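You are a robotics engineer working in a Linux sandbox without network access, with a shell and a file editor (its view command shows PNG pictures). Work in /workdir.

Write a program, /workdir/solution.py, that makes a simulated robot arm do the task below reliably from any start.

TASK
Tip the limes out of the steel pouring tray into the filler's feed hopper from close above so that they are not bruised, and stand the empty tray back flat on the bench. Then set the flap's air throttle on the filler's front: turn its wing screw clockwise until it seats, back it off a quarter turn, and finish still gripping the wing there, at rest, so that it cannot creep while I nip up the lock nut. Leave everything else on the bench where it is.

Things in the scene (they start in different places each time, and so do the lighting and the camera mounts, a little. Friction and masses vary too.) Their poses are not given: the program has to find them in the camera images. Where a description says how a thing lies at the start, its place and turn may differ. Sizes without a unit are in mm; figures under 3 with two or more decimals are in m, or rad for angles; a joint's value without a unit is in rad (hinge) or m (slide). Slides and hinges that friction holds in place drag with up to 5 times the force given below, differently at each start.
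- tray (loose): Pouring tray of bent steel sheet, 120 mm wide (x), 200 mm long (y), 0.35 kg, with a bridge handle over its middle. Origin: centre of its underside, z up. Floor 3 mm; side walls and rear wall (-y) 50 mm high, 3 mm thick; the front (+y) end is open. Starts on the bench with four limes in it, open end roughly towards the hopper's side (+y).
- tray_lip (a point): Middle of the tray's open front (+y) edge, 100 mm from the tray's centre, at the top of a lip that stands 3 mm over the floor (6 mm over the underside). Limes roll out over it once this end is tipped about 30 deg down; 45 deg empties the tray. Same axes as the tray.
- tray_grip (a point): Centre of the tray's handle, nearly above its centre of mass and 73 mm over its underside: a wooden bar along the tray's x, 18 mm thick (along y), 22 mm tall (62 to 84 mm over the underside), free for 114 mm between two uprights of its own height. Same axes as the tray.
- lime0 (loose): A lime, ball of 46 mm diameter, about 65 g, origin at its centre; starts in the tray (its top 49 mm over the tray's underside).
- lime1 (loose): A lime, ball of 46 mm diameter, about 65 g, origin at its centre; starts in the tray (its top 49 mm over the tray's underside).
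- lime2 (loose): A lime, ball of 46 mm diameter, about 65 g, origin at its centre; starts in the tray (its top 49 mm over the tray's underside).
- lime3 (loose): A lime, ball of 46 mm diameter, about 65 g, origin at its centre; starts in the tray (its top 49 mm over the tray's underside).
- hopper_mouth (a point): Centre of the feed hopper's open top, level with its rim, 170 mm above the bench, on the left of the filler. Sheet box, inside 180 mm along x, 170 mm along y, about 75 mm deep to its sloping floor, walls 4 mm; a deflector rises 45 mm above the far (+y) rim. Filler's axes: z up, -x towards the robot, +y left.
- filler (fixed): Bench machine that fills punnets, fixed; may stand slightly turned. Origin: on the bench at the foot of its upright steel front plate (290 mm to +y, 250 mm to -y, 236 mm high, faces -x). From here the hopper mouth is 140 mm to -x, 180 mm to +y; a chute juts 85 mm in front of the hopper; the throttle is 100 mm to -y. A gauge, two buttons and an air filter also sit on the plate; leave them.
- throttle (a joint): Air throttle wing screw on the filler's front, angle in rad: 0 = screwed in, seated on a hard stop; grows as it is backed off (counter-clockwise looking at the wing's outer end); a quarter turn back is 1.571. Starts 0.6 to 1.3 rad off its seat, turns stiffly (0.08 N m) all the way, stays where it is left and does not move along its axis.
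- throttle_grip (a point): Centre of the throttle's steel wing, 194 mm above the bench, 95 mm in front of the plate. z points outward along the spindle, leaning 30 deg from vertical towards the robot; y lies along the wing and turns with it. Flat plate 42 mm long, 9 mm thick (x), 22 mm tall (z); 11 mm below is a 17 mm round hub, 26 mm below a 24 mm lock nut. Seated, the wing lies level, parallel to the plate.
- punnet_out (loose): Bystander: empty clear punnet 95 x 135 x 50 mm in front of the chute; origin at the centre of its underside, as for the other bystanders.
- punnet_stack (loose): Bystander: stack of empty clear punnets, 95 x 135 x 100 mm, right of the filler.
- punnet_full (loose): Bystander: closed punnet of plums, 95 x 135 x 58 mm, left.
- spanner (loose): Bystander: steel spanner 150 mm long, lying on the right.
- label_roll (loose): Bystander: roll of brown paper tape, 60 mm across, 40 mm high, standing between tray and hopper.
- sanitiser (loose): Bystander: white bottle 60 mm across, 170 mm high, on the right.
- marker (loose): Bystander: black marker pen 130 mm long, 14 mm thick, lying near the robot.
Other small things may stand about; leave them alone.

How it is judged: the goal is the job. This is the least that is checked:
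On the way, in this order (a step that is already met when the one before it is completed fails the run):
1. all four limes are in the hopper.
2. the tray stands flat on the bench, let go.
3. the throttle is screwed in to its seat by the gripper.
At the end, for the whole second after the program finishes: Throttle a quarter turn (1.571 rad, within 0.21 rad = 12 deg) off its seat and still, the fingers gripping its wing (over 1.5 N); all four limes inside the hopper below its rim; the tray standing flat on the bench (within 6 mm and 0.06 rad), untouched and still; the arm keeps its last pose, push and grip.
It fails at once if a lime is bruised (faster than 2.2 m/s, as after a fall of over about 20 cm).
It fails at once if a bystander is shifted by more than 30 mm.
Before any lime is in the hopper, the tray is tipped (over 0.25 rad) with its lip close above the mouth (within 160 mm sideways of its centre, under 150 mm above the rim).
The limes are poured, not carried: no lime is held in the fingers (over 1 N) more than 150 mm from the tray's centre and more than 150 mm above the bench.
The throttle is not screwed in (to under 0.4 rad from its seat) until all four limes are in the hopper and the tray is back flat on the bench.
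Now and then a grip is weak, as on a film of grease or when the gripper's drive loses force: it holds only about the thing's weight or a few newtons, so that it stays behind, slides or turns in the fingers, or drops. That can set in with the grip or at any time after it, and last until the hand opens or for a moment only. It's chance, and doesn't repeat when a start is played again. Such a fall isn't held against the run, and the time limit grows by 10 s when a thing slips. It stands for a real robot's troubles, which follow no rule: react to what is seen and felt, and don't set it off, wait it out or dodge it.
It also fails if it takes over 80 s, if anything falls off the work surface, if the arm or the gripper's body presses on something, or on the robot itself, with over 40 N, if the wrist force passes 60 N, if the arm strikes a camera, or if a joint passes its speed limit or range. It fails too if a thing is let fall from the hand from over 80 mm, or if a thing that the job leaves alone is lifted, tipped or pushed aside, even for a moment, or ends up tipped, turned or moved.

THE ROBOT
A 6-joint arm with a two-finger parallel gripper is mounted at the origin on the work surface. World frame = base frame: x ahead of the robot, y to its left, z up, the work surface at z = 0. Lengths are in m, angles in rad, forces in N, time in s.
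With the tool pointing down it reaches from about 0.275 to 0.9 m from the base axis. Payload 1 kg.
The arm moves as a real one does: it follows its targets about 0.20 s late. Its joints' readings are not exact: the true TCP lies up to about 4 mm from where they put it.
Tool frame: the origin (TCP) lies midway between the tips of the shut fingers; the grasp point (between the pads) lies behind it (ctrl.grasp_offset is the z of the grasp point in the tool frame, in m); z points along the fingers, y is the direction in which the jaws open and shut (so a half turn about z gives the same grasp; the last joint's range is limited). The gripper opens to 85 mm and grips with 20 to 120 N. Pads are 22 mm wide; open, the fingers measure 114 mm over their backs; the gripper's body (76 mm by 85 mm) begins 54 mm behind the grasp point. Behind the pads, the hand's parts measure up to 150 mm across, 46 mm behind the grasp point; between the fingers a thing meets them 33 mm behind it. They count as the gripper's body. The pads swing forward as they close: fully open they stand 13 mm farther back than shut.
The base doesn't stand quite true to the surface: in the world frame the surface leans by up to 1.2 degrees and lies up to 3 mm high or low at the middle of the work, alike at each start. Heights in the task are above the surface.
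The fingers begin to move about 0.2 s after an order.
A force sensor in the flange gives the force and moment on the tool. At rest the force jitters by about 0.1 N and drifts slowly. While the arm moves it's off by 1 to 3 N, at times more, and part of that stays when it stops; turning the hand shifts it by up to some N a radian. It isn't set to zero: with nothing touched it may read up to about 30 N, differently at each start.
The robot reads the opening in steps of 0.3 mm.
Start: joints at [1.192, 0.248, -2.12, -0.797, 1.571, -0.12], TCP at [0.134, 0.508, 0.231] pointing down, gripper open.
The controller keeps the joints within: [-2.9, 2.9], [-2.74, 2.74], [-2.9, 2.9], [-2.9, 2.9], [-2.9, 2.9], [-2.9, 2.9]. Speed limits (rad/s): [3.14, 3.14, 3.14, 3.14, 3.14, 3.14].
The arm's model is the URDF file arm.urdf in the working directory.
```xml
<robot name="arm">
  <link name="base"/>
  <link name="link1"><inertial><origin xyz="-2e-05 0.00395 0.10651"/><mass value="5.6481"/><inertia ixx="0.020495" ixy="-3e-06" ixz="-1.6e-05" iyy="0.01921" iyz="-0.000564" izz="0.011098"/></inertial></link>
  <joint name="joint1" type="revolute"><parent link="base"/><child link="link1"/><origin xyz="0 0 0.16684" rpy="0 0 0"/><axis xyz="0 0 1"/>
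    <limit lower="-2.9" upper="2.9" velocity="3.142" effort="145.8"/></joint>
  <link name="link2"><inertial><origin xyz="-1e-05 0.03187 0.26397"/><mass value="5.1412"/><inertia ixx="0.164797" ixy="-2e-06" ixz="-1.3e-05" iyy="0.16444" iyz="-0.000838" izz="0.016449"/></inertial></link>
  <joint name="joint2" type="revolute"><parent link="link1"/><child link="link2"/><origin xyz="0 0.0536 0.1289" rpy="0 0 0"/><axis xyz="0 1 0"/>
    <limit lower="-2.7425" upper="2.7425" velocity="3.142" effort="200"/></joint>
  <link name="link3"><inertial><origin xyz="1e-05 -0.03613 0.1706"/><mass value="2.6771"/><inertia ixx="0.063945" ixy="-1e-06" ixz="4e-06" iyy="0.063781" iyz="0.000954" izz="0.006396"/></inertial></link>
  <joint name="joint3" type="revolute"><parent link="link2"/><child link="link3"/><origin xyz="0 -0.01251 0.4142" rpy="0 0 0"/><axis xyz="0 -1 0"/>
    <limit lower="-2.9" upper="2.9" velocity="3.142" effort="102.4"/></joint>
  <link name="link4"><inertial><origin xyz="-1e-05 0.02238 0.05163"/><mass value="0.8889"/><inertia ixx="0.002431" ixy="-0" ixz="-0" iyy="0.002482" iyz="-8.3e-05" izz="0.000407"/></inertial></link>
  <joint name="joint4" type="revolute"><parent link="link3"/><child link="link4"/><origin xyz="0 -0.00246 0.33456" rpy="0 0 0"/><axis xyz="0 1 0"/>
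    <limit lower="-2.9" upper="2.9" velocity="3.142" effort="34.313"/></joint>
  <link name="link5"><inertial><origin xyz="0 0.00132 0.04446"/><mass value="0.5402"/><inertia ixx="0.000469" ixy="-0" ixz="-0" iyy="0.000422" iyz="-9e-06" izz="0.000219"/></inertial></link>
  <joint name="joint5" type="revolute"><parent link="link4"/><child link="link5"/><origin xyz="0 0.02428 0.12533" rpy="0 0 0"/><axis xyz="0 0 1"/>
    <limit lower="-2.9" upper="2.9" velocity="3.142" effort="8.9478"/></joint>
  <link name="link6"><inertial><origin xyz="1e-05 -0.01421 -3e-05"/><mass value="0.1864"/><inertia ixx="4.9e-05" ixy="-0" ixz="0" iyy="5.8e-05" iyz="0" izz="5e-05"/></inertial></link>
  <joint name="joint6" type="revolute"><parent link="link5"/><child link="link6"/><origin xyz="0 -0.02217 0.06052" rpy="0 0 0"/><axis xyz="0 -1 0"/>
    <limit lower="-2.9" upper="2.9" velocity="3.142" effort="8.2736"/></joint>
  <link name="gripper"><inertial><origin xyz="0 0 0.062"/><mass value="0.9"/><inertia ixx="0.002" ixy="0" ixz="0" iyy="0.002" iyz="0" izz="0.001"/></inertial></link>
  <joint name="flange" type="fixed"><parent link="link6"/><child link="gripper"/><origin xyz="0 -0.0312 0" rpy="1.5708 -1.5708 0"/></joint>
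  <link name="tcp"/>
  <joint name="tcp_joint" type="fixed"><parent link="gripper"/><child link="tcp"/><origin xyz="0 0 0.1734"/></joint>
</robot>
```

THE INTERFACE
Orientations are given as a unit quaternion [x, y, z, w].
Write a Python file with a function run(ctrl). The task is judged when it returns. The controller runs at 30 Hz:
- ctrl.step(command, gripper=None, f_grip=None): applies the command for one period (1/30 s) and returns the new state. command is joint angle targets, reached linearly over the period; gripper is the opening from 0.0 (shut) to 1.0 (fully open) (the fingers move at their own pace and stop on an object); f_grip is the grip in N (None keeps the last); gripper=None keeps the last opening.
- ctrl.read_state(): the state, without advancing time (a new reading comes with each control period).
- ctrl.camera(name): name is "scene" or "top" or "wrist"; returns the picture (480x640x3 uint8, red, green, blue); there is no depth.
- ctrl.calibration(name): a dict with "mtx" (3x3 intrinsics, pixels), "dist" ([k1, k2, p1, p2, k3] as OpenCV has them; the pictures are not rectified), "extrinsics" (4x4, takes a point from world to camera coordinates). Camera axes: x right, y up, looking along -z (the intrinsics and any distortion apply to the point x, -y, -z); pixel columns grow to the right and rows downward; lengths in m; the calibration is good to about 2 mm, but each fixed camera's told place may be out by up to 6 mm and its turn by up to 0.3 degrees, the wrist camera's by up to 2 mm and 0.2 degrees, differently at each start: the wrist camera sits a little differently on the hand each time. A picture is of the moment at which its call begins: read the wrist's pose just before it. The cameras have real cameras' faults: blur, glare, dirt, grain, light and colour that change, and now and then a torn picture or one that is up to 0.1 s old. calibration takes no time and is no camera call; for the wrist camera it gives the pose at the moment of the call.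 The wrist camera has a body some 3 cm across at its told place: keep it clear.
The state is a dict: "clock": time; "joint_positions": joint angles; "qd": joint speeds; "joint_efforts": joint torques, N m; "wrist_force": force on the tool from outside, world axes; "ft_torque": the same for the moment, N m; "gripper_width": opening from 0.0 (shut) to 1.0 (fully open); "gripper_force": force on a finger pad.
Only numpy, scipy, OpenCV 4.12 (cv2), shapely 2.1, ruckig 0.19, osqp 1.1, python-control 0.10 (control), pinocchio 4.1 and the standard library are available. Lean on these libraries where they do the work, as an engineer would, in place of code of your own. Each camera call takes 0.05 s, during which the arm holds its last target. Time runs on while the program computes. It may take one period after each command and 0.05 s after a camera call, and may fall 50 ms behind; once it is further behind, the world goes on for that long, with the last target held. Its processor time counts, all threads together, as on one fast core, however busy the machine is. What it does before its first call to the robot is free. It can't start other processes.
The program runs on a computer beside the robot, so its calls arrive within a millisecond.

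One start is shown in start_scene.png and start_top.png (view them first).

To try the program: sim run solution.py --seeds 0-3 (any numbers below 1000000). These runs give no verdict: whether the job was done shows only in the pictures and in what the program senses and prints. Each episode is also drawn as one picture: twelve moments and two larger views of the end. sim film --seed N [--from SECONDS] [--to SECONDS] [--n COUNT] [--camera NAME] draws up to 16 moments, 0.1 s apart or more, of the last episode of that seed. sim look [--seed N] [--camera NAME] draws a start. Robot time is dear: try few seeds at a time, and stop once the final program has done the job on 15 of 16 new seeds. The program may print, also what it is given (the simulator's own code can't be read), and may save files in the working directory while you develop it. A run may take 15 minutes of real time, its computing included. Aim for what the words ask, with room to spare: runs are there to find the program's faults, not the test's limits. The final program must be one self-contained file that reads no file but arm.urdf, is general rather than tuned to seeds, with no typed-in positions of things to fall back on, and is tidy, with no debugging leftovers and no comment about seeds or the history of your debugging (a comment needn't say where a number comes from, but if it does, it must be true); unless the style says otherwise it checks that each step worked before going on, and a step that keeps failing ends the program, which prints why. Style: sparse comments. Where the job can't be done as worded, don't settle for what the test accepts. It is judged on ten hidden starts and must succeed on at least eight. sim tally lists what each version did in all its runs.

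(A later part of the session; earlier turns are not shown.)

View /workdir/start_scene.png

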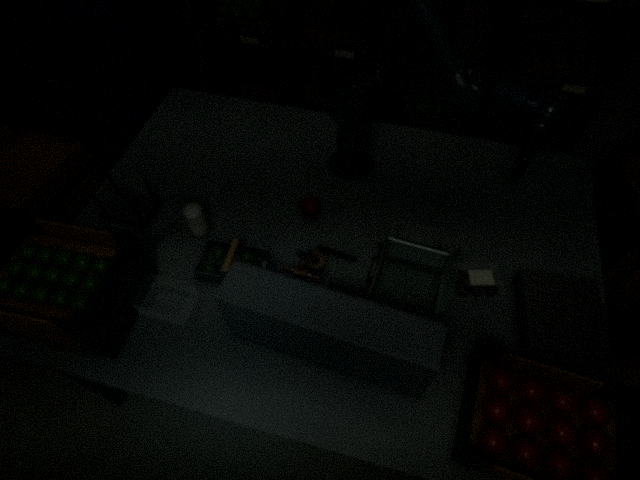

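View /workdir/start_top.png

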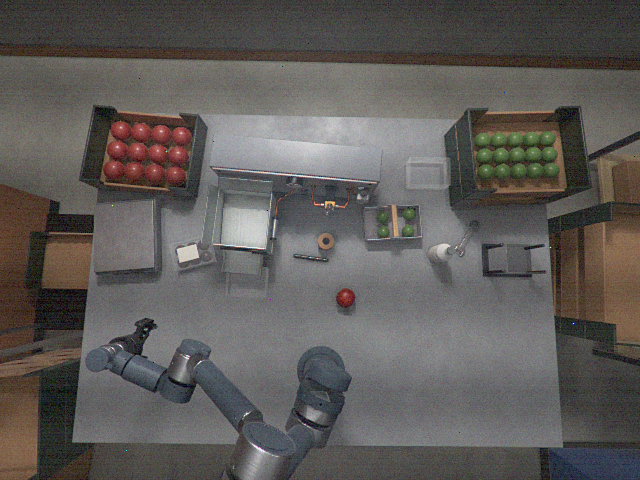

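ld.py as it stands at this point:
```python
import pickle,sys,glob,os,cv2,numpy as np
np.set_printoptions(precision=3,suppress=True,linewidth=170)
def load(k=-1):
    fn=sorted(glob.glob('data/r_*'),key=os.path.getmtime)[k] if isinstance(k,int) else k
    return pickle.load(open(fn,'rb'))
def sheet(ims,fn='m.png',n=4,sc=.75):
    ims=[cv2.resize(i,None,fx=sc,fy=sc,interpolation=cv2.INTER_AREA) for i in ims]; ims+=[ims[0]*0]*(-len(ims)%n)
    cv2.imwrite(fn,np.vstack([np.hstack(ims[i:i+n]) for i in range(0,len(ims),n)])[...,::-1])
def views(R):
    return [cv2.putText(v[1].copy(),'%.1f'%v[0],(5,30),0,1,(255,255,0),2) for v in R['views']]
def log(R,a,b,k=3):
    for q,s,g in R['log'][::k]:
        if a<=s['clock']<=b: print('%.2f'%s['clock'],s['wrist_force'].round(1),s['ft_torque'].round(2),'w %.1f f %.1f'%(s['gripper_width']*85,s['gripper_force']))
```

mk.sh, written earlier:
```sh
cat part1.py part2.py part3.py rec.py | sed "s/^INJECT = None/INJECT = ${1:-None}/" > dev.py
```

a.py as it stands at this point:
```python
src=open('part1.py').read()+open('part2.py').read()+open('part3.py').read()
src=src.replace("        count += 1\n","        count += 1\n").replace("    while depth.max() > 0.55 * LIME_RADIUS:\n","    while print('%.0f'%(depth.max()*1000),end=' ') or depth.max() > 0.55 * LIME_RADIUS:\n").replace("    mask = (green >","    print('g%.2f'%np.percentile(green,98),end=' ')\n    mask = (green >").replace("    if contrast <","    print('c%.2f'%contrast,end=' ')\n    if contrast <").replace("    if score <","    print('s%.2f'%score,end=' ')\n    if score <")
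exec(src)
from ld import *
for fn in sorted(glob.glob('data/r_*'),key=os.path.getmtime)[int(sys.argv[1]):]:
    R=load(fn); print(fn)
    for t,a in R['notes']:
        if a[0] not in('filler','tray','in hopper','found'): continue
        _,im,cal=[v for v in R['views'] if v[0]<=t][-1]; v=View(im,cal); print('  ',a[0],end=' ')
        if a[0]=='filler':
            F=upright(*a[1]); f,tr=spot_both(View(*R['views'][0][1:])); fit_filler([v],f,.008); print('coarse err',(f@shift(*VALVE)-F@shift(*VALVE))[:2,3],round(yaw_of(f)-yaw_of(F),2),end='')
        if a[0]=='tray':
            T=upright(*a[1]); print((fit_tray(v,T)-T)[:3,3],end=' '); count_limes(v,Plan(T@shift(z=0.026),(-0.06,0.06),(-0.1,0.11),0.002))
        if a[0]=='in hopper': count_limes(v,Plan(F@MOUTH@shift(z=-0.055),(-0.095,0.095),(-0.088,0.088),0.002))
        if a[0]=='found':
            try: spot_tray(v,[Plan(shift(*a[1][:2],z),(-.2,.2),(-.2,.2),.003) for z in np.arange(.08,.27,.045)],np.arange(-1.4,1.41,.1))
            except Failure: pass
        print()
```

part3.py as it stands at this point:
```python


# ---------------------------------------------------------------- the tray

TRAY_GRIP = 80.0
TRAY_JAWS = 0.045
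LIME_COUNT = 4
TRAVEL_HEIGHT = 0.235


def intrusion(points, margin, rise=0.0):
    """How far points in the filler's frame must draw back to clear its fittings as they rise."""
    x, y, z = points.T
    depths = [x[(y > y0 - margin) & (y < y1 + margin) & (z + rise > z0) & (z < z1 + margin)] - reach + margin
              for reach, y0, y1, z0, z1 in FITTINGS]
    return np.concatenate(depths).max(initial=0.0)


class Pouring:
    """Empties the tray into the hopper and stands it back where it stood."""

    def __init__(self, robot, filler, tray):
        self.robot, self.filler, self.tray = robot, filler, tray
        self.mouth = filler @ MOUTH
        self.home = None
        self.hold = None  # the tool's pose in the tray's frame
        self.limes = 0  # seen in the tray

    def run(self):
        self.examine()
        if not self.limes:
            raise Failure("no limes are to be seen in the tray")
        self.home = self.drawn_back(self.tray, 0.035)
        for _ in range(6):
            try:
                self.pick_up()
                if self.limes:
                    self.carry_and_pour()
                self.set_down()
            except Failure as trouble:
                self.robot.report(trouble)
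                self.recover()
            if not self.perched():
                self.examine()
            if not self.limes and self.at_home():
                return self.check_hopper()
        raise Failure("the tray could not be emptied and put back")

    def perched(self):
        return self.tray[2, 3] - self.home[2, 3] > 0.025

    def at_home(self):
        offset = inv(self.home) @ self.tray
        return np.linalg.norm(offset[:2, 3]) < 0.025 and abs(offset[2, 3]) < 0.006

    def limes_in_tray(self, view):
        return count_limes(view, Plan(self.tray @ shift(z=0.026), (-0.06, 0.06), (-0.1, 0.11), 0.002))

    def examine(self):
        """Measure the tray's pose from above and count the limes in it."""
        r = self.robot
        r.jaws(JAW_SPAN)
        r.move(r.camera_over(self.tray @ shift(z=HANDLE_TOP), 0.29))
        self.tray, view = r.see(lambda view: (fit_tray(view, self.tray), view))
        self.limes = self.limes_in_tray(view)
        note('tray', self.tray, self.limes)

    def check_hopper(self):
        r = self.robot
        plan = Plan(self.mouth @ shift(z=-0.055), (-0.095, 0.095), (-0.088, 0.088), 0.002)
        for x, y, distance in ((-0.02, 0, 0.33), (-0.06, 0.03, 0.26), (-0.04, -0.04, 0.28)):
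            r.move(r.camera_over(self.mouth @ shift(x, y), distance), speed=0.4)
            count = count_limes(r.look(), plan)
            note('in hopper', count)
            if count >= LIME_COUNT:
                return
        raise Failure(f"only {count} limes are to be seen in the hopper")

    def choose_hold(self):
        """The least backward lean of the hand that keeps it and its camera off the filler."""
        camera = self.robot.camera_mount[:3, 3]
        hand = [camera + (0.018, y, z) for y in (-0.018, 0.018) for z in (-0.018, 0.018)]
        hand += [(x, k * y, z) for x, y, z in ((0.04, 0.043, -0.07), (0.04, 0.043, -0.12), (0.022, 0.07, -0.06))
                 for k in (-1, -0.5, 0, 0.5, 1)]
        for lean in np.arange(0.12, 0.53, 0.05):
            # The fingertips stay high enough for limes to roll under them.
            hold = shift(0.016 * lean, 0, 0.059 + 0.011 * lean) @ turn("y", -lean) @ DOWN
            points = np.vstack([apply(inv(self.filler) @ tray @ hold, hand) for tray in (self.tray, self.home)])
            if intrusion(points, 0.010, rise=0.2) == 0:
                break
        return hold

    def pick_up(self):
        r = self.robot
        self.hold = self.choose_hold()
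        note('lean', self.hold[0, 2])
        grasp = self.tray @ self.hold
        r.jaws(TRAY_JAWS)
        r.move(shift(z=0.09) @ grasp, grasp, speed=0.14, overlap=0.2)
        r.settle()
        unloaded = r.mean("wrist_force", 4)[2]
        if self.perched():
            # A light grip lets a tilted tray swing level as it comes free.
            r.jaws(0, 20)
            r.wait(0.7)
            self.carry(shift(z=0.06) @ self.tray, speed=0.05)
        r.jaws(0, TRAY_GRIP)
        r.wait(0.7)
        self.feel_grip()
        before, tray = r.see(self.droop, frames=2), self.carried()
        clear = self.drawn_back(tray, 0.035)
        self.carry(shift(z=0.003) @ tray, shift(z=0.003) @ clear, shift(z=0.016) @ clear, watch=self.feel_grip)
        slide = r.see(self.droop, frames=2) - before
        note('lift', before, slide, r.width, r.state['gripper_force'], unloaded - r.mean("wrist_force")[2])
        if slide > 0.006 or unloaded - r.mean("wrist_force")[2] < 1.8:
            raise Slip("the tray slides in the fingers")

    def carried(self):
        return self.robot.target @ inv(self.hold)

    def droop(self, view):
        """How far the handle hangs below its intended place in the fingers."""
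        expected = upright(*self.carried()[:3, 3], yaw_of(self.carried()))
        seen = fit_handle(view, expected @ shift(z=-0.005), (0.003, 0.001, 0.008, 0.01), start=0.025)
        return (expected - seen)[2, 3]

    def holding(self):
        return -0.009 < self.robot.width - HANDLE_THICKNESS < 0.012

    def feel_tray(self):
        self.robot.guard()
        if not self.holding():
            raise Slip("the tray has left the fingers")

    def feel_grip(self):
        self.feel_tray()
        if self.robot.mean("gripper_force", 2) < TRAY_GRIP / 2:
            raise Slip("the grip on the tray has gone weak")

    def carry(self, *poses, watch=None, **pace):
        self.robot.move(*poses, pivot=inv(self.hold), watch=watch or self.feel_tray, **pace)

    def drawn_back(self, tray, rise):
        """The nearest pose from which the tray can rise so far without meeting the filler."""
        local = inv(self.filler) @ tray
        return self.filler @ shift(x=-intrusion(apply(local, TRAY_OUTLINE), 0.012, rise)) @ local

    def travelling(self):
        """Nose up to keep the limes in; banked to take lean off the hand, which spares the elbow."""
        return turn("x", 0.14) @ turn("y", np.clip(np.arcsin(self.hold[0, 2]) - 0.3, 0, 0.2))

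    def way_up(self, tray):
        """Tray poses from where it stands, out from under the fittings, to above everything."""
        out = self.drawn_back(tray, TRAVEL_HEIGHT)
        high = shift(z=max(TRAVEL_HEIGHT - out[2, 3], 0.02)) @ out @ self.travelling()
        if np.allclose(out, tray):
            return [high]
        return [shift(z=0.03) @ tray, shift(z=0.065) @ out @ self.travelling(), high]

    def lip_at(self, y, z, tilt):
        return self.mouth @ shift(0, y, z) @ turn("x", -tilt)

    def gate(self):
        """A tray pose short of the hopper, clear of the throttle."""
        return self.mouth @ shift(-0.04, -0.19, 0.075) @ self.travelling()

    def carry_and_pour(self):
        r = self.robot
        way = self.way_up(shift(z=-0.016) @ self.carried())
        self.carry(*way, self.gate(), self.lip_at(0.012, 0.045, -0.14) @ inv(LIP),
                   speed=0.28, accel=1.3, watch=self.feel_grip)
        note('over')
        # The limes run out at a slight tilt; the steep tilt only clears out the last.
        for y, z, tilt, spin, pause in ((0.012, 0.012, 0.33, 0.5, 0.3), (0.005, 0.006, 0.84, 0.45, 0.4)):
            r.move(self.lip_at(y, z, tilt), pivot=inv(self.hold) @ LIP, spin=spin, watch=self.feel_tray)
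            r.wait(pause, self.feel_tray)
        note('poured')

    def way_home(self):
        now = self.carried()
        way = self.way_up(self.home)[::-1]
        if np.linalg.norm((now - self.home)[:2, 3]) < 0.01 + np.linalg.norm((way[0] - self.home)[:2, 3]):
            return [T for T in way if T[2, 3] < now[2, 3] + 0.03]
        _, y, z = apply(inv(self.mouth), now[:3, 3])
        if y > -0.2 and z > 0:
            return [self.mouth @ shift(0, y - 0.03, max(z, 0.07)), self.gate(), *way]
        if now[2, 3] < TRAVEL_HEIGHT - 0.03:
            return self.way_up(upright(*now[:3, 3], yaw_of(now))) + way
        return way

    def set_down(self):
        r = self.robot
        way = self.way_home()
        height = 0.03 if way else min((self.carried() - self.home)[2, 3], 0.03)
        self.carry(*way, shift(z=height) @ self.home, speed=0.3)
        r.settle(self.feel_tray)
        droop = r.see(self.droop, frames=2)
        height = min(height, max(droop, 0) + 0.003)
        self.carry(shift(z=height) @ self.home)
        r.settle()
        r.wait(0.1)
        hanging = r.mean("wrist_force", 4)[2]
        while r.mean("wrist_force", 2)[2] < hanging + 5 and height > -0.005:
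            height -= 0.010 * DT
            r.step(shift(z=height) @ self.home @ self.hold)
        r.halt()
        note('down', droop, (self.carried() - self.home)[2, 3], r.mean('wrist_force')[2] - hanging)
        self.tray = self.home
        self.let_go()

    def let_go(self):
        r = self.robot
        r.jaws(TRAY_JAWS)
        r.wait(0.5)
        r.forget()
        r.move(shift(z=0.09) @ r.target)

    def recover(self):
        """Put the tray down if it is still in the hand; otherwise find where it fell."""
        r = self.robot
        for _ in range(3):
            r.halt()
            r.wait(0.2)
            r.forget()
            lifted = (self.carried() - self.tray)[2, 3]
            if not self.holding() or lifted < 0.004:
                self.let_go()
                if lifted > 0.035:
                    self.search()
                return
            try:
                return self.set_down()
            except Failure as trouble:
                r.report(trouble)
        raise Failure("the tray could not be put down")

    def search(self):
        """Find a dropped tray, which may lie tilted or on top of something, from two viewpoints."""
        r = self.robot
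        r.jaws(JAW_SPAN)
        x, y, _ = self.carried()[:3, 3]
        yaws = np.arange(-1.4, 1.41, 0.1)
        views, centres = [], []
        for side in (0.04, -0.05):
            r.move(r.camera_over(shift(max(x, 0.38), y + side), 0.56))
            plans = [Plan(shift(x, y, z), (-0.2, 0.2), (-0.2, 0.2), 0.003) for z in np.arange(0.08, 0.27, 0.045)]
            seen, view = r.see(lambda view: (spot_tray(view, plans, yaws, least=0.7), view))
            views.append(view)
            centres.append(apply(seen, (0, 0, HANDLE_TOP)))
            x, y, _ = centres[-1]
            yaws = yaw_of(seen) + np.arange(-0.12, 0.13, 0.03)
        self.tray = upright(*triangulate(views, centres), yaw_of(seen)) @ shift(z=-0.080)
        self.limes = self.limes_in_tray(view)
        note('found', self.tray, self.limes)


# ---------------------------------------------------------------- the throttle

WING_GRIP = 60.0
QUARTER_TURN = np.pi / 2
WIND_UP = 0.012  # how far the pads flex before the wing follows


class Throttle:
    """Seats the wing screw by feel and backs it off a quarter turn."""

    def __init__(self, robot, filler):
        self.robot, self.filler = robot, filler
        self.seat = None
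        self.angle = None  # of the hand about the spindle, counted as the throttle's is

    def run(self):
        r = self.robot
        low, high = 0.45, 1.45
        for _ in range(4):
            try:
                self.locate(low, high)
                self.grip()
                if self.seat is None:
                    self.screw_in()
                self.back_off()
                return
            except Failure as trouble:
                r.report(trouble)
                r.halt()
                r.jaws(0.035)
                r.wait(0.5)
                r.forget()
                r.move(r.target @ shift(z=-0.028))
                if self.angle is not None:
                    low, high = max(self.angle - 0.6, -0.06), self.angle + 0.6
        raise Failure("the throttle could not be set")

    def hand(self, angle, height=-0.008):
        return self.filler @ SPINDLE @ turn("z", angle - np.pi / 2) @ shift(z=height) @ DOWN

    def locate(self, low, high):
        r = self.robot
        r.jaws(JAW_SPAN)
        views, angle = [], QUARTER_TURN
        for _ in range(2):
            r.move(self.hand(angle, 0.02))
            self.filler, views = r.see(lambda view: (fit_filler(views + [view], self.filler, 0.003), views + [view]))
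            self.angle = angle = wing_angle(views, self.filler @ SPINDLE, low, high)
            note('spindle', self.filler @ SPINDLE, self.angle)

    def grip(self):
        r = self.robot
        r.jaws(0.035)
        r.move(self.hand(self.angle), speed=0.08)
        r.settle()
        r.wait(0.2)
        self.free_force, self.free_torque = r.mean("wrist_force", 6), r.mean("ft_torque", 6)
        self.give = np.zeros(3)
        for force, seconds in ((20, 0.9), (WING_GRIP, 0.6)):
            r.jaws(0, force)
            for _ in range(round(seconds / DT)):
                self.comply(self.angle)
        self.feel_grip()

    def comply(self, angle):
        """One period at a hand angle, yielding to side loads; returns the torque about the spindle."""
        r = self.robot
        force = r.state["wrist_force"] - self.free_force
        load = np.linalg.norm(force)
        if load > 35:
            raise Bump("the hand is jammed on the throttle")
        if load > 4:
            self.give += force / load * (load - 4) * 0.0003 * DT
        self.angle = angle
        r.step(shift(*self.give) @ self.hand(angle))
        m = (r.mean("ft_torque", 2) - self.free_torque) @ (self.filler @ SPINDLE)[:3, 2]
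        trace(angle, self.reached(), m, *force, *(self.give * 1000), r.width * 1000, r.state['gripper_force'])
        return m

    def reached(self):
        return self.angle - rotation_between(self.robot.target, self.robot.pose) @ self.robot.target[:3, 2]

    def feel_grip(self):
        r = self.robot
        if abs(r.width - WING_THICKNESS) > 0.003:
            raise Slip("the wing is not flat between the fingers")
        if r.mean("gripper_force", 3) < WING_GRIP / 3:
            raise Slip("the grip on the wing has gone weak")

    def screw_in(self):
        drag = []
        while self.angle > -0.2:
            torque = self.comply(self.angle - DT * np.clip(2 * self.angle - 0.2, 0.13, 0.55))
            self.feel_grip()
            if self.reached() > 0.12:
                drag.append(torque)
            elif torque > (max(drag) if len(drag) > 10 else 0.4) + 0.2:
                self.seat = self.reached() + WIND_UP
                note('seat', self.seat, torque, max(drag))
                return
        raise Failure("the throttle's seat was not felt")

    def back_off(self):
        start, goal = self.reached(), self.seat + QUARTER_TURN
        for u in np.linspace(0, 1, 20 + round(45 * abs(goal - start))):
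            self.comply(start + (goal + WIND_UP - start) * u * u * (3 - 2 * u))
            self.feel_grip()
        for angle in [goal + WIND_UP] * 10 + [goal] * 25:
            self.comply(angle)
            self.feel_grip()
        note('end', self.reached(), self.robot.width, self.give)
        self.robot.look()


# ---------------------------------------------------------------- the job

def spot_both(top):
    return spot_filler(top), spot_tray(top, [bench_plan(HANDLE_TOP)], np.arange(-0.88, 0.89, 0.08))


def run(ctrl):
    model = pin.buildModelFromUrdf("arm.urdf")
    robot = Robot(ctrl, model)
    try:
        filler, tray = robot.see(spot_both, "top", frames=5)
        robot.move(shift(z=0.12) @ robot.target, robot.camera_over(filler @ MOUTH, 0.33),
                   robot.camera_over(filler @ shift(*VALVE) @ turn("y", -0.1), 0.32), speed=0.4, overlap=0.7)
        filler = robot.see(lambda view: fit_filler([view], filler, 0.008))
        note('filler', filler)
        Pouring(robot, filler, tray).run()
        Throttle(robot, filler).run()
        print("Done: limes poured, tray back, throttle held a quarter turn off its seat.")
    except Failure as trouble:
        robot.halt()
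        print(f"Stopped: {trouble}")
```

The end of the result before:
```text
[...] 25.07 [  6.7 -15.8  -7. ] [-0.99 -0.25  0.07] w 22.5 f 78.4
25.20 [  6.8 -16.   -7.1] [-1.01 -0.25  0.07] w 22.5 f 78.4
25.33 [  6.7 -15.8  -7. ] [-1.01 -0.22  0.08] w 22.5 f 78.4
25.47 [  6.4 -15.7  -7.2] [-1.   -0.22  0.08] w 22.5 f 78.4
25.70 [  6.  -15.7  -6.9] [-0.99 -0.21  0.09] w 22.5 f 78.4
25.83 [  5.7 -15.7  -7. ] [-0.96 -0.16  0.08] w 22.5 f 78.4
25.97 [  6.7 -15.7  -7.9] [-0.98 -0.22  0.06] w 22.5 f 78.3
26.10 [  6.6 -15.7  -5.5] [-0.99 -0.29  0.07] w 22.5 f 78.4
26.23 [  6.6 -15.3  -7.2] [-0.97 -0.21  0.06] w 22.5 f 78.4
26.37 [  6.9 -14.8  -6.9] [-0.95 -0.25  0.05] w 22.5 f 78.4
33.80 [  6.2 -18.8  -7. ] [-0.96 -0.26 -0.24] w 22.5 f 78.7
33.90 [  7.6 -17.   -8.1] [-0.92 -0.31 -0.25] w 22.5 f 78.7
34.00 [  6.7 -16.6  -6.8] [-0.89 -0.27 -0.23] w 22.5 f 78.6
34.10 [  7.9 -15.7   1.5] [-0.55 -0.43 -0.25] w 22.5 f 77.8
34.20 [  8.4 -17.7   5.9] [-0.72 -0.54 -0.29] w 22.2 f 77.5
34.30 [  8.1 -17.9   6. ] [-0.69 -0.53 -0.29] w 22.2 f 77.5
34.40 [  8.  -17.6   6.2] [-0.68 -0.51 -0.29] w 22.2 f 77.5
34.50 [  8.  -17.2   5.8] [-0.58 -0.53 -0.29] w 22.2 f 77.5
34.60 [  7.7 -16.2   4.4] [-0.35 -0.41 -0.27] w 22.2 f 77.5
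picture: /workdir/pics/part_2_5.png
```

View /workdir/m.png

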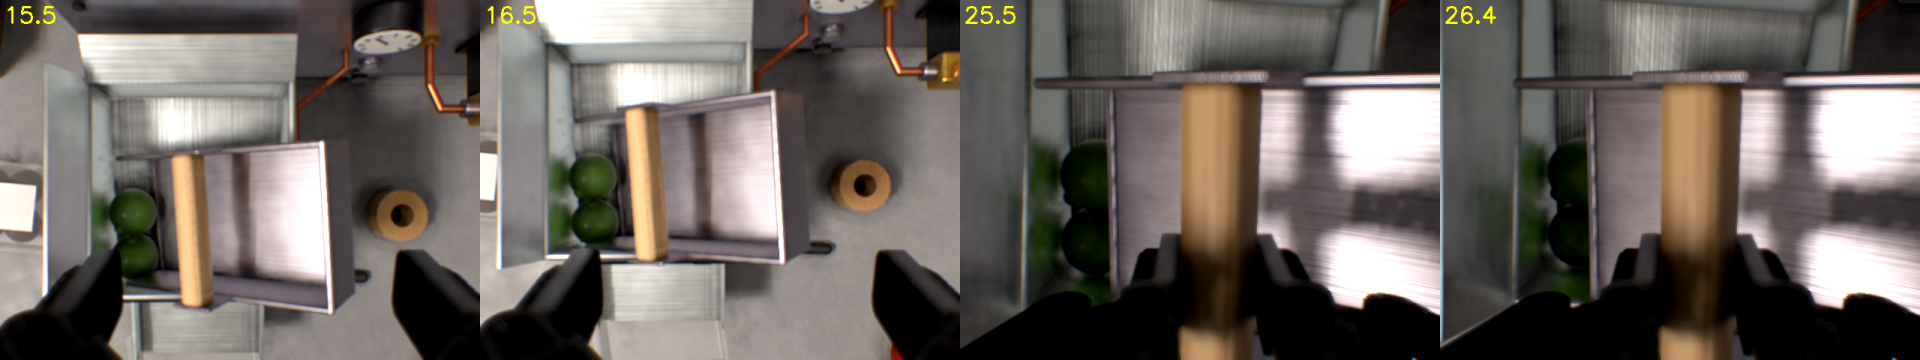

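```bash
cd /workdir; python3 - <<'E'
s=open('part1.py').read()
s=s.replace("0.55 * LIME_RADIUS","0.65 * LIME_RADIUS")
open('part1.py','w').write(s)
s=open('part3.py').read()
def rep(a,b,new):
    global s
    i=s.index(a); j=s.index(b,i); s=s[:i]+new+s[j:]
s=s.replace("                if self.limes:\n","                if self.limes and self.held_square():\n")
s=s.replace("(-0.095, 0.095), (-0.088, 0.088), 0.002)","(-0.092, 0.092), (-0.086, 0.086), 0.002)").replace("shift(z=-0.055)","shift(z=-0.06)")
rep('        if self.perched():\n            # A light','    def carried','''        r.jaws(0, TRAY_GRIP)
        r.wait(0.7)
        self.feel_grip()
        if self.perched():
            return self.carry(shift(z=0.09) @ self.tray, speed=0.06)
        before = r.see(self.droop, frames=2)
        clear = self.drawn_back(self.tray, 0.035)
        self.carry(shift(z=0.003) @ self.tray, shift(z=0.003) @ clear, shift(z=TRIAL_LIFT) @ clear,
                   watch=self.feel_grip)
        slide = r.see(self.droop, frames=2) - before
        note('lift', before, slide, r.width, r.state['gripper_force'], unloaded - r.mean("wrist_force")[2])
        if slide > 0.007 or unloaded - r.mean("wrist_force")[2] < 1.8:
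            raise Slip("the tray slides in the fingers")

''')
s=s.replace("shift(z=-0.016) @ self.carried()","shift(z=-TRIAL_LIFT) @ self.carried()").replace("TRAVEL_HEIGHT = 0.235","TRIAL_LIFT = 0.016\nTRAVEL_HEIGHT = 0.235")
s=s.replace('''    def feel_tray(self):''','''    def held_square(self):
        return self.robot.width < HANDLE_THICKNESS + 0.001 and not self.perched()

    def feel_tray(self):''')
rep('    def set_down','    def let_go','''    def set_down(self):
        r = self.robot
        way, square = self.way_home(), self.held_square()
        height = 0.03 if square else 0.05
        if not way:
            height = min(height, (self.carried() - self.home)[2, 3])
        self.carry(*way, shift(z=height) @ self.home, speed=0.3)
        r.settle(self.feel_tray)
        if square:
            height = min(height, max(r.see(self.droop, frames=2), 0) + 0.003)
            self.carry(shift(z=height) @ self.home, watch=lambda: None)
            r.settle()
        r.wait(0.1)
        hanging = r.mean("wrist_force", 4)[2]
        h0 = height
        while r.mean("wrist_force", 2)[2] < hanging + 5 and height > -0.005:
            height -= 0.010 * DT
            r.step(shift(z=height) @ self.home @ self.hold)
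        r.halt()
        note('down', h0, (self.carried() - self.home)[2, 3], r.mean('wrist_force')[2] - hanging)
        self.tray = self.home
        self.let_go()

''')
s=s.replace("self.carry(shift(z=height) @ self.home, watch=lambda: None)","self.carry(shift(z=height) @ self.home)")
rep('            lifted = (self.carried()','            try:\n                return self.set_down','''            moved = (self.carried() - self.tray)[:3, 3]
            far = np.linalg.norm(moved) > 0.04
            if not self.holding() or (moved[2] < 0.004 and not far):
                self.let_go()
                if far or self.perched():
                    self.search()
                return
''')
rep('        self.tray = upright(*triangulate',"        note('found'",'''        bar = upright(*triangulate(views, centres), yaw_of(seen))
        self.tray = bar @ turn("x", -self.tilt_on_rim(bar)) @ shift(z=-0.078)
''')
s=s.replace("note('found', self.tray, self.limes)\n",'''note('found', self.tray, self.tilt_on_rim(bar))

    def tilt_on_rim(self, bar):
        """The nose-down tilt of a tray that leans into the hopper over its near rim; else zero."""
        _, y, z = apply(inv(self.mouth @ shift(y=-0.085)), bar[:3, 3])
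        if y < 0 or z < 0:
            return 0.0
        return np.clip(np.arctan2(y, z) - np.arccos(min(0.078 / np.hypot(y, z), 1)), 0, 0.8)
''')
rep('    def screw_in','        for angle in [goal','''    def turn_to(self, goal):
        start = self.reached()
        for u in np.linspace(0, 1, 20 + round(45 * abs(goal - start))):
            self.comply(start + (goal - start) * u * u * (3 - 2 * u))
            self.feel_grip()

    def screw_in(self):
        """The seat shows as a sharp rise in torque; drag and the sensor's drift change slowly."""
        if self.angle < 0.4:
            self.turn_to(0.4)
        recent = deque(maxlen=9)
        while self.angle > -0.2:
            recent.append(self.comply(self.angle - DT * np.clip(2 * self.angle - 0.2, 0.13, 0.55)))
            self.feel_grip()
            if self.reached() < 0.10 and recent[-1] - recent[0] > 0.22:
                self.seat = self.reached() + 1.5 * WIND_UP
                note('seat', self.seat)
                return
        raise Failure("the throttle's seat was not felt")

    def back_off(self):
        goal = self.seat + QUARTER_TURN
        self.turn_to(goal + WIND_UP)
''')
open('part3.py','w').write(s)
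E
sed -i 's/(-0.095,0.095),(-0.088,0.088)/(-0.092,0.092),(-0.086,0.086)/; s/z=-0.055/z=-0.06/; s/> 0.55 \* LIME/> 0.65 * LIME/g' a.py; python3 a.py -6
python3 -c "
from ld import *
for fn in sorted(glob.glob('data/r_*')):
    T=np.array(load(fn)['trace'])
    if len(T)==0: continue
    d=T[8:,3]-T[:-8,3]; a=T[8:,2]; k=a.argmin(); pre=(a[:k]<.1)&(a[:k]>.01)
    print(fn, d[:k][pre].max().round(3), d[k-8:k+2].max().round(2), T[k+8,2].round(3))"
sh mk.sh "('over',1.2,.26)"; sim run dev.py --seeds 5
```

```text
data/r_226932_694.pkl
   filler s0.77 s0.96 c0.49 coarse err [0.001 0.001] 0.02
   tray s0.96 c0.51 [-0.  0. -0.] g0.36 22 22 22 21 0 
   tray s0.96 c0.51 [ 0. -0. -0.] g-0.00 0 
   in hopper g0.40 22 22 21 19 0 
data/r_226932_988.pkl
   filler s0.76 s0.94 c0.34 coarse err [0.006 0.009] -0.03
   tray s0.91 c0.41 [ 0.  0. -0.] g0.18 18 17 16 10 
   tray s0.96 c0.44 [-0.  0. -0.] g-0.01 0 
   in hopper g0.22 22 21 20 20 0 
data/r_226935_832.pkl
   filler s0.71 s0.94 c0.44 coarse err [0.002 0.013] 0.02
   tray s0.94 c0.46 [ 0. -0.  0.] g0.33 22 22 22 20 0 
   tray s0.97 c0.48 [-0. -0.  0.] g0.02 0 
   in hopper g0.44 22 18 17 15 0 
data/r_226936_908.pkl
   filler s0.64 s0.95 c0.37 coarse err [ 0.001 -0.006] 0.03
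   tray s0.96 c0.48 [ 0. -0.  0.] g0.37 22 22 21 21 0 
   tray s0.96 c0.48 [ 0. -0. -0.] g0.37 22 22 22 21 0 
   tray s0.96 c0.48 [ 0.  0. -0.] g-0.01 0 
   in hopper g0.43 22 21 21 20 0 
data/r_226977_617.pkl
   filler s0.75 s0.93 c0.41 coarse err [0.005 0.009] 0.04
   tray s0.69 c0.47 [ 0. -0. -0.] g0.29 22 22 20 19 0 
   tray s0.85 c0.50 [-0.  0.  0.] g0.01 0 
   in hopper g0.34 22 22 22 22 0 
data/r_226983_788.pkl
   filler s0.62 s0.92 c0.43 coarse err [-0.003  0.007] -0.02
   tray s0.93 c0.50 [-0. -0.  0.] g0.40 22 21 21 20 0 
   tray s0.92 c0.50 [-0.  0.  0.] g-0.00 0 
   in hopper g0.41 21 21 21 20 0 
data/r_225938_927.pkl 0.018 0.46 -0.018
data/r_226137_854.pkl 0.017 0.46 -0.03
data/r_226192_848.pkl 0.016 0.73 -0.034
data/r_226255_819.pkl 0.051 0.46 -0.02
data/r_226310_973.pkl 0.002 0.63 -0.027
data/r_226510_854.pkl 0.017 0.48 -0.03
data/r_226606_819.pkl 0.024 0.48 -0.021
data/r_226932_694.pkl 0.051 0.42 -0.019
data/r_226932_988.pkl 0.013 0.55 -0.029
data/r_226935_832.pkl 0.014 0.63 -0.041
data/r_226936_908.pkl 0.004 0.57 -0.035
data/r_226977_617.pkl 0.026 0.49 -0.029
data/r_226983_788.pkl 0.001 0.62 -0.033
seed 5: ran (67.73 s, 0.28 s of it while the program computed)
  peaks (forces smoothed over 0.04 s; joint_speed as a share of its limit): {'wrist_N': 54.36, 'joint_speed': 0.78}
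  printed:
    3.1 filler [0.6254 0.0355 0.0008 0.0014]
    4.8 tray [ 0.4178 -0.2964 -0.0028 -0.3967] 4
    4.8 lean 0.1197
    8.3 lift 0.008 0.002 0.0163 78.2906 7.0991
    10.9 over
    inject
    12.8 s: the tray has left the fingers
    16.3 found [0.501  0.1561 0.1265 0.3   ] 0.8
    16.3 lean 0.1197
    18.0 s: the hand met something
    22.3 found [0.5074 0.1521 0.1358 0.27  ] 0.8
    22.3 lean 0.1197
    23.9 s: the hand met something
    27.8 found [0.505  0.1713 0.1533 0.13  ] 0.4072
    27.8 lean 0.1197
    30.5 s: the grip on the tray has gone weak
    34.4 found [0.504  0.1678 0.1518 0.1   ] 0.4719
    34.4 lean 0.1197
    47.4 down 0.05 0.001 5.5764
    49.6 tray [ 0.4187 -0.2971 -0.004  -0.407 ] 0
    51.8 in hopper 4
    53.7 spindle [ 0.5311 -0.0642  0.1908 -0.0041] 0.65
    55.3 spindle [ 0.5308 -0.0657  0.1885  0.0046] 0.63
    60.8 seat -0.0088
    65.0 end 1.5641 0.0076 [0.0019 0.0022 0.0023]
    Done: limes poured, tray back, throttle held a quarter turn off its seat.
    data/r_227136_797.pkl q3 -2.5637336674476003
seed 5 drawn, picture: /workdir/pics/film_21_5.png
1 run
```

```bash
cd /workdir; python3 -c "
from ld import *
R=load(); sheet(views(R)[5:13]+[load('data/r_226935_832.pkl')['views'][-4][1],load('data/r_226977_617.pkl')['views'][2][1],load('data/r_226932_988.pkl')['views'][2][1]]); log(R,17.5,18.6,1); log(R,23.6,24.4,1); log(R,29.5,30.6,2)"; sim film --seed 5 --from 16.5 --to 19.5 --n 12 --camera scene
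```

View /workdir/m.png

View /workdir/pics/part_3_5.png

```text
17.52 [  4.2 -10.7  -5.2] [-0.17 -0.09  0.18] w 45.0 f 0.0
17.56 [  4.1 -10.7  -5.7] [-0.16 -0.12  0.2 ] w 45.0 f 0.0
17.59 [ 3.4 -9.9 -6.8] [-0.04 -0.04  0.17] w 45.0 f 0.0
17.62 [  4.  -10.3  -6.3] [-0.09 -0.08  0.2 ] w 45.0 f 0.0
17.66 [  3.9 -10.2  -6.6] [-0.06 -0.09  0.2 ] w 45.0 f 0.0
17.69 [  3.9 -10.   -6.4] [-0.08 -0.11  0.2 ] w 45.0 f 0.0
17.73 [  4.5 -10.3  -5.6] [-0.1  -0.11  0.19] w 45.0 f 0.0
17.76 [  3.4 -10.1  -7.7] [-0.04 -0.04  0.14] w 45.0 f 0.0
17.79 [ 3.8 -9.5 -6.1] [-0.07 -0.08  0.19] w 45.0 f 0.0
17.82 [ 3.6 -9.7 -5.4] [-0.09 -0.12  0.21] w 45.0 f 0.0
17.86 [  4.1 -11.   -5.3] [-0.14 -0.14  0.21] w 45.0 f 0.0
17.89 [-12.2  -4.1  17.3] [-1.97  0.95 -1.21] w 45.0 f 16.1
17.93 [ 3.5 -7.9 12.4] [-1.53 -1.    0.25] w 45.0 f 5.8
17.96 [-19.5  -2.   38. ] [-4.03  0.98 -2.18] w 45.0 f 20.0
17.99 [-30.4  -3.3  56.5] [-6.47  0.97 -3.49] w 45.0 f 26.3
18.02 [ 7.6  5.5 -9.2] [1.13 0.13 0.61] w 45.0 f 0.0
18.06 [  6.1 -16.3 -13.7] [-0.1   0.02  0.06] w 45.0 f 0.0
18.09 [ -0.6 -16.8 -16.5] [ 0.06  0.45 -0.26] w 45.0 f 0.0
18.12 [ 2.4 -4.5 -7.9] [0.4  0.12 0.21] w 45.0 f 0.0
18.16 [ 5.4 -9.4 -0.5] [-0.26 -0.26  0.28] w 45.0 f 0.0
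18.19 [  5.6 -12.2  -2.2] [-0.34 -0.22  0.18] w 45.0 f 0.0
18.23 [ 3.3 -8.7 -6.1] [0.01 0.   0.18] w 45.0 f 0.0
18.26 [ 2.5 -8.4 -7.6] [0.09 0.04 0.12] w 45.0 f 0.0
18.29 [  4.1 -11.   -6.5] [-0.07 -0.06  0.13] w 45.0 f 0.0
18.32 [ 4.4 -9.8 -6.9] [ 0.02 -0.04  0.17] w 45.0 f 0.1
18.36 [ 2.6 -7.8 -7. ] [0.1  0.04 0.13] w 45.0 f 0.0
18.39 [ 3.2 -9.4 -6.1] [0.01 0.02 0.12] w 45.0 f 0.0
18.43 [ 3.7 -9.6 -6.6] [0.14 0.1  0.12] w 45.0 f 0.6
18.46 [ 3.8 -8.9 -7. ] [0.08 0.01 0.15] w 45.0 f 0.1
18.49 [ 3.5 -9.2 -7. ] [0.09 0.04 0.14] w 45.0 f 0.2
18.52 [ 3.9 -9.2 -7.1] [0.17 0.1  0.14] w 45.0 f 0.6
18.56 [ 3.8 -9.2 -7.3] [0.13 0.07 0.14] w 45.0 f 0.3
18.59 [ 3.6 -8.9 -7.4] [0.17 0.09 0.14] w 45.0 f 0.4
23.62 [ 3.6 -9.9 -6.7] [-0.03 -0.11  0.2 ] w 45.0 f 0.0
23.65 [  4.2 -10.4  -5.7] [-0.11 -0.17  0.23] w 45.0 f 0.0
23.68 [  2.8 -10.7  -6.6] [-0.08 -0.05  0.16] w 45.0 f 0.0
23.72 [ 2.6 -9.7 -6.6] [-0.01 -0.04  0.15] w 45.0 f 0.0
23.75 [  4.7 -10.6  -5.2] [-0.12 -0.18  0.23] w 45.0 f 0.0
23.78 [ 4.3 -9.9 -5.4] [-0.13 -0.2   0.22] w 45.0 f 0.0
23.82 [ 4.3 -9.7 -5.6] [-0.12 -0.15  0.21] w 45.0 f 0.0
23.85 [-13.4  -0.5  16.8] [-1.51  0.97 -1.12] w 45.0 f 19.8
23.88 [-16.9  -5.9  28. ] [-3.74  1.11 -2.05] w 45.0 f 16.2
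23.92 [-23.   -2.6  45.2] [-4.7   1.03 -2.45] w 45.0 f 24.8
23.95 [-18.5  -0.6  49. ] [-5.4  -0.05 -2.01] w 45.0 f 28.2
23.98 [ 1.6 -3.8 26.6] [-2.98 -1.83  0.23] w 45.0 f 17.0
24.02 [ 5.6 -5.5 17.4] [-1.7  -1.56  0.58] w 45.0 f 11.5
24.05 [ 4.2 -3.9 14.1] [-1.46 -1.33  0.53] w 45.0 f 10.8
24.08 [ 3.7 -3.   8.1] [-0.56 -1.05  0.65] w 45.0 f 8.3
24.12 [ 5.5 -4.   5. ] [-0.25 -0.93  0.71] w 45.0 f 6.3
24.15 [ 5.4 -5.8  3.9] [-0.43 -0.92  0.64] w 45.0 f 5.8
24.18 [ 5.7 -6.2  3.5] [-0.4  -0.83  0.57] w 45.0 f 5.1
24.22 [ 5.6 -5.5  2.4] [-0.28 -0.8   0.59] w 45.0 f 4.6
24.25 [ 6.  -5.1  1.4] [-0.21 -0.78  0.63] w 45.0 f 4.5
24.28 [ 6.  -5.8  1.1] [-0.21 -0.75  0.59] w 45.0 f 4.2
24.32 [ 5.8 -6.   0.7] [-0.21 -0.74  0.58] w 45.0 f 4.1
24.35 [ 5.5 -5.9  0.7] [-0.18 -0.72  0.58] w 45.0 f 4.0
24.38 [ 5.6 -6.   0.2] [-0.16 -0.72  0.58] w 45.0 f 4.0
29.51 [  5.8 -11.8  -4.8] [-0.59 -0.31  0.19] w 45.0 f 0.0
29.57 [  5.9 -12.3  -4.2] [-0.58 -0.3   0.17] w 45.0 f 0.0
29.64 [  5.2 -12.2  -3.5] [-0.61 -0.3   0.18] w 45.0 f 0.0
29.71 [  5.1 -12.5  -3. ] [-0.62 -0.28  0.18] w 45.0 f 0.0
29.77 [  4.4 -12.6  -3.4] [-0.64 -0.25  0.18] w 45.0 f 0.0
29.84 [  4.9 -12.8  -2.8] [-0.63 -0.24  0.18] w 45.0 f 0.0
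29.91 [  4.7 -12.8  -2.9] [-0.64 -0.26  0.18] w 45.0 f 0.0
29.98 [  5.2 -12.9  -3. ] [-0.65 -0.29  0.19] w 45.0 f 0.0
30.04 [  5.5 -12.6  -3.1] [-0.63 -0.29  0.18] w 41.6 f 0.0
30.11 [  5.2 -12.3  -3.1] [-0.63 -0.3   0.17] w 31.9 f 0.0
30.18 [ 6.2 -9.  -5.3] [-0.01 -0.29  0.32] w 21.8 f 1.4
30.24 [  5.8 -11.2  -3.7] [-0.48 -0.21  0.23] w 16.3 f 78.5
30.31 [ 5.9 -9.4 -3.1] [-0.49 -0.36  0.27] w 16.3 f 78.5
30.38 [ 5.7 -9.9 -3.2] [-0.4  -0.27  0.18] w 16.3 f 78.5
30.44 [  6.3 -10.1  -2.9] [-0.36 -0.39  0.26] w 16.3 f 78.5
30.51 [ 7.  -9.9 -3.9] [-0.35 -0.49  0.29] w 17.7 f 12.0
30.57 [ 6.8 -9.8 -3.5] [-0.34 -0.42  0.26] w 17.7 f 9.4
picture: /workdir/pics/part_3_5.png
```

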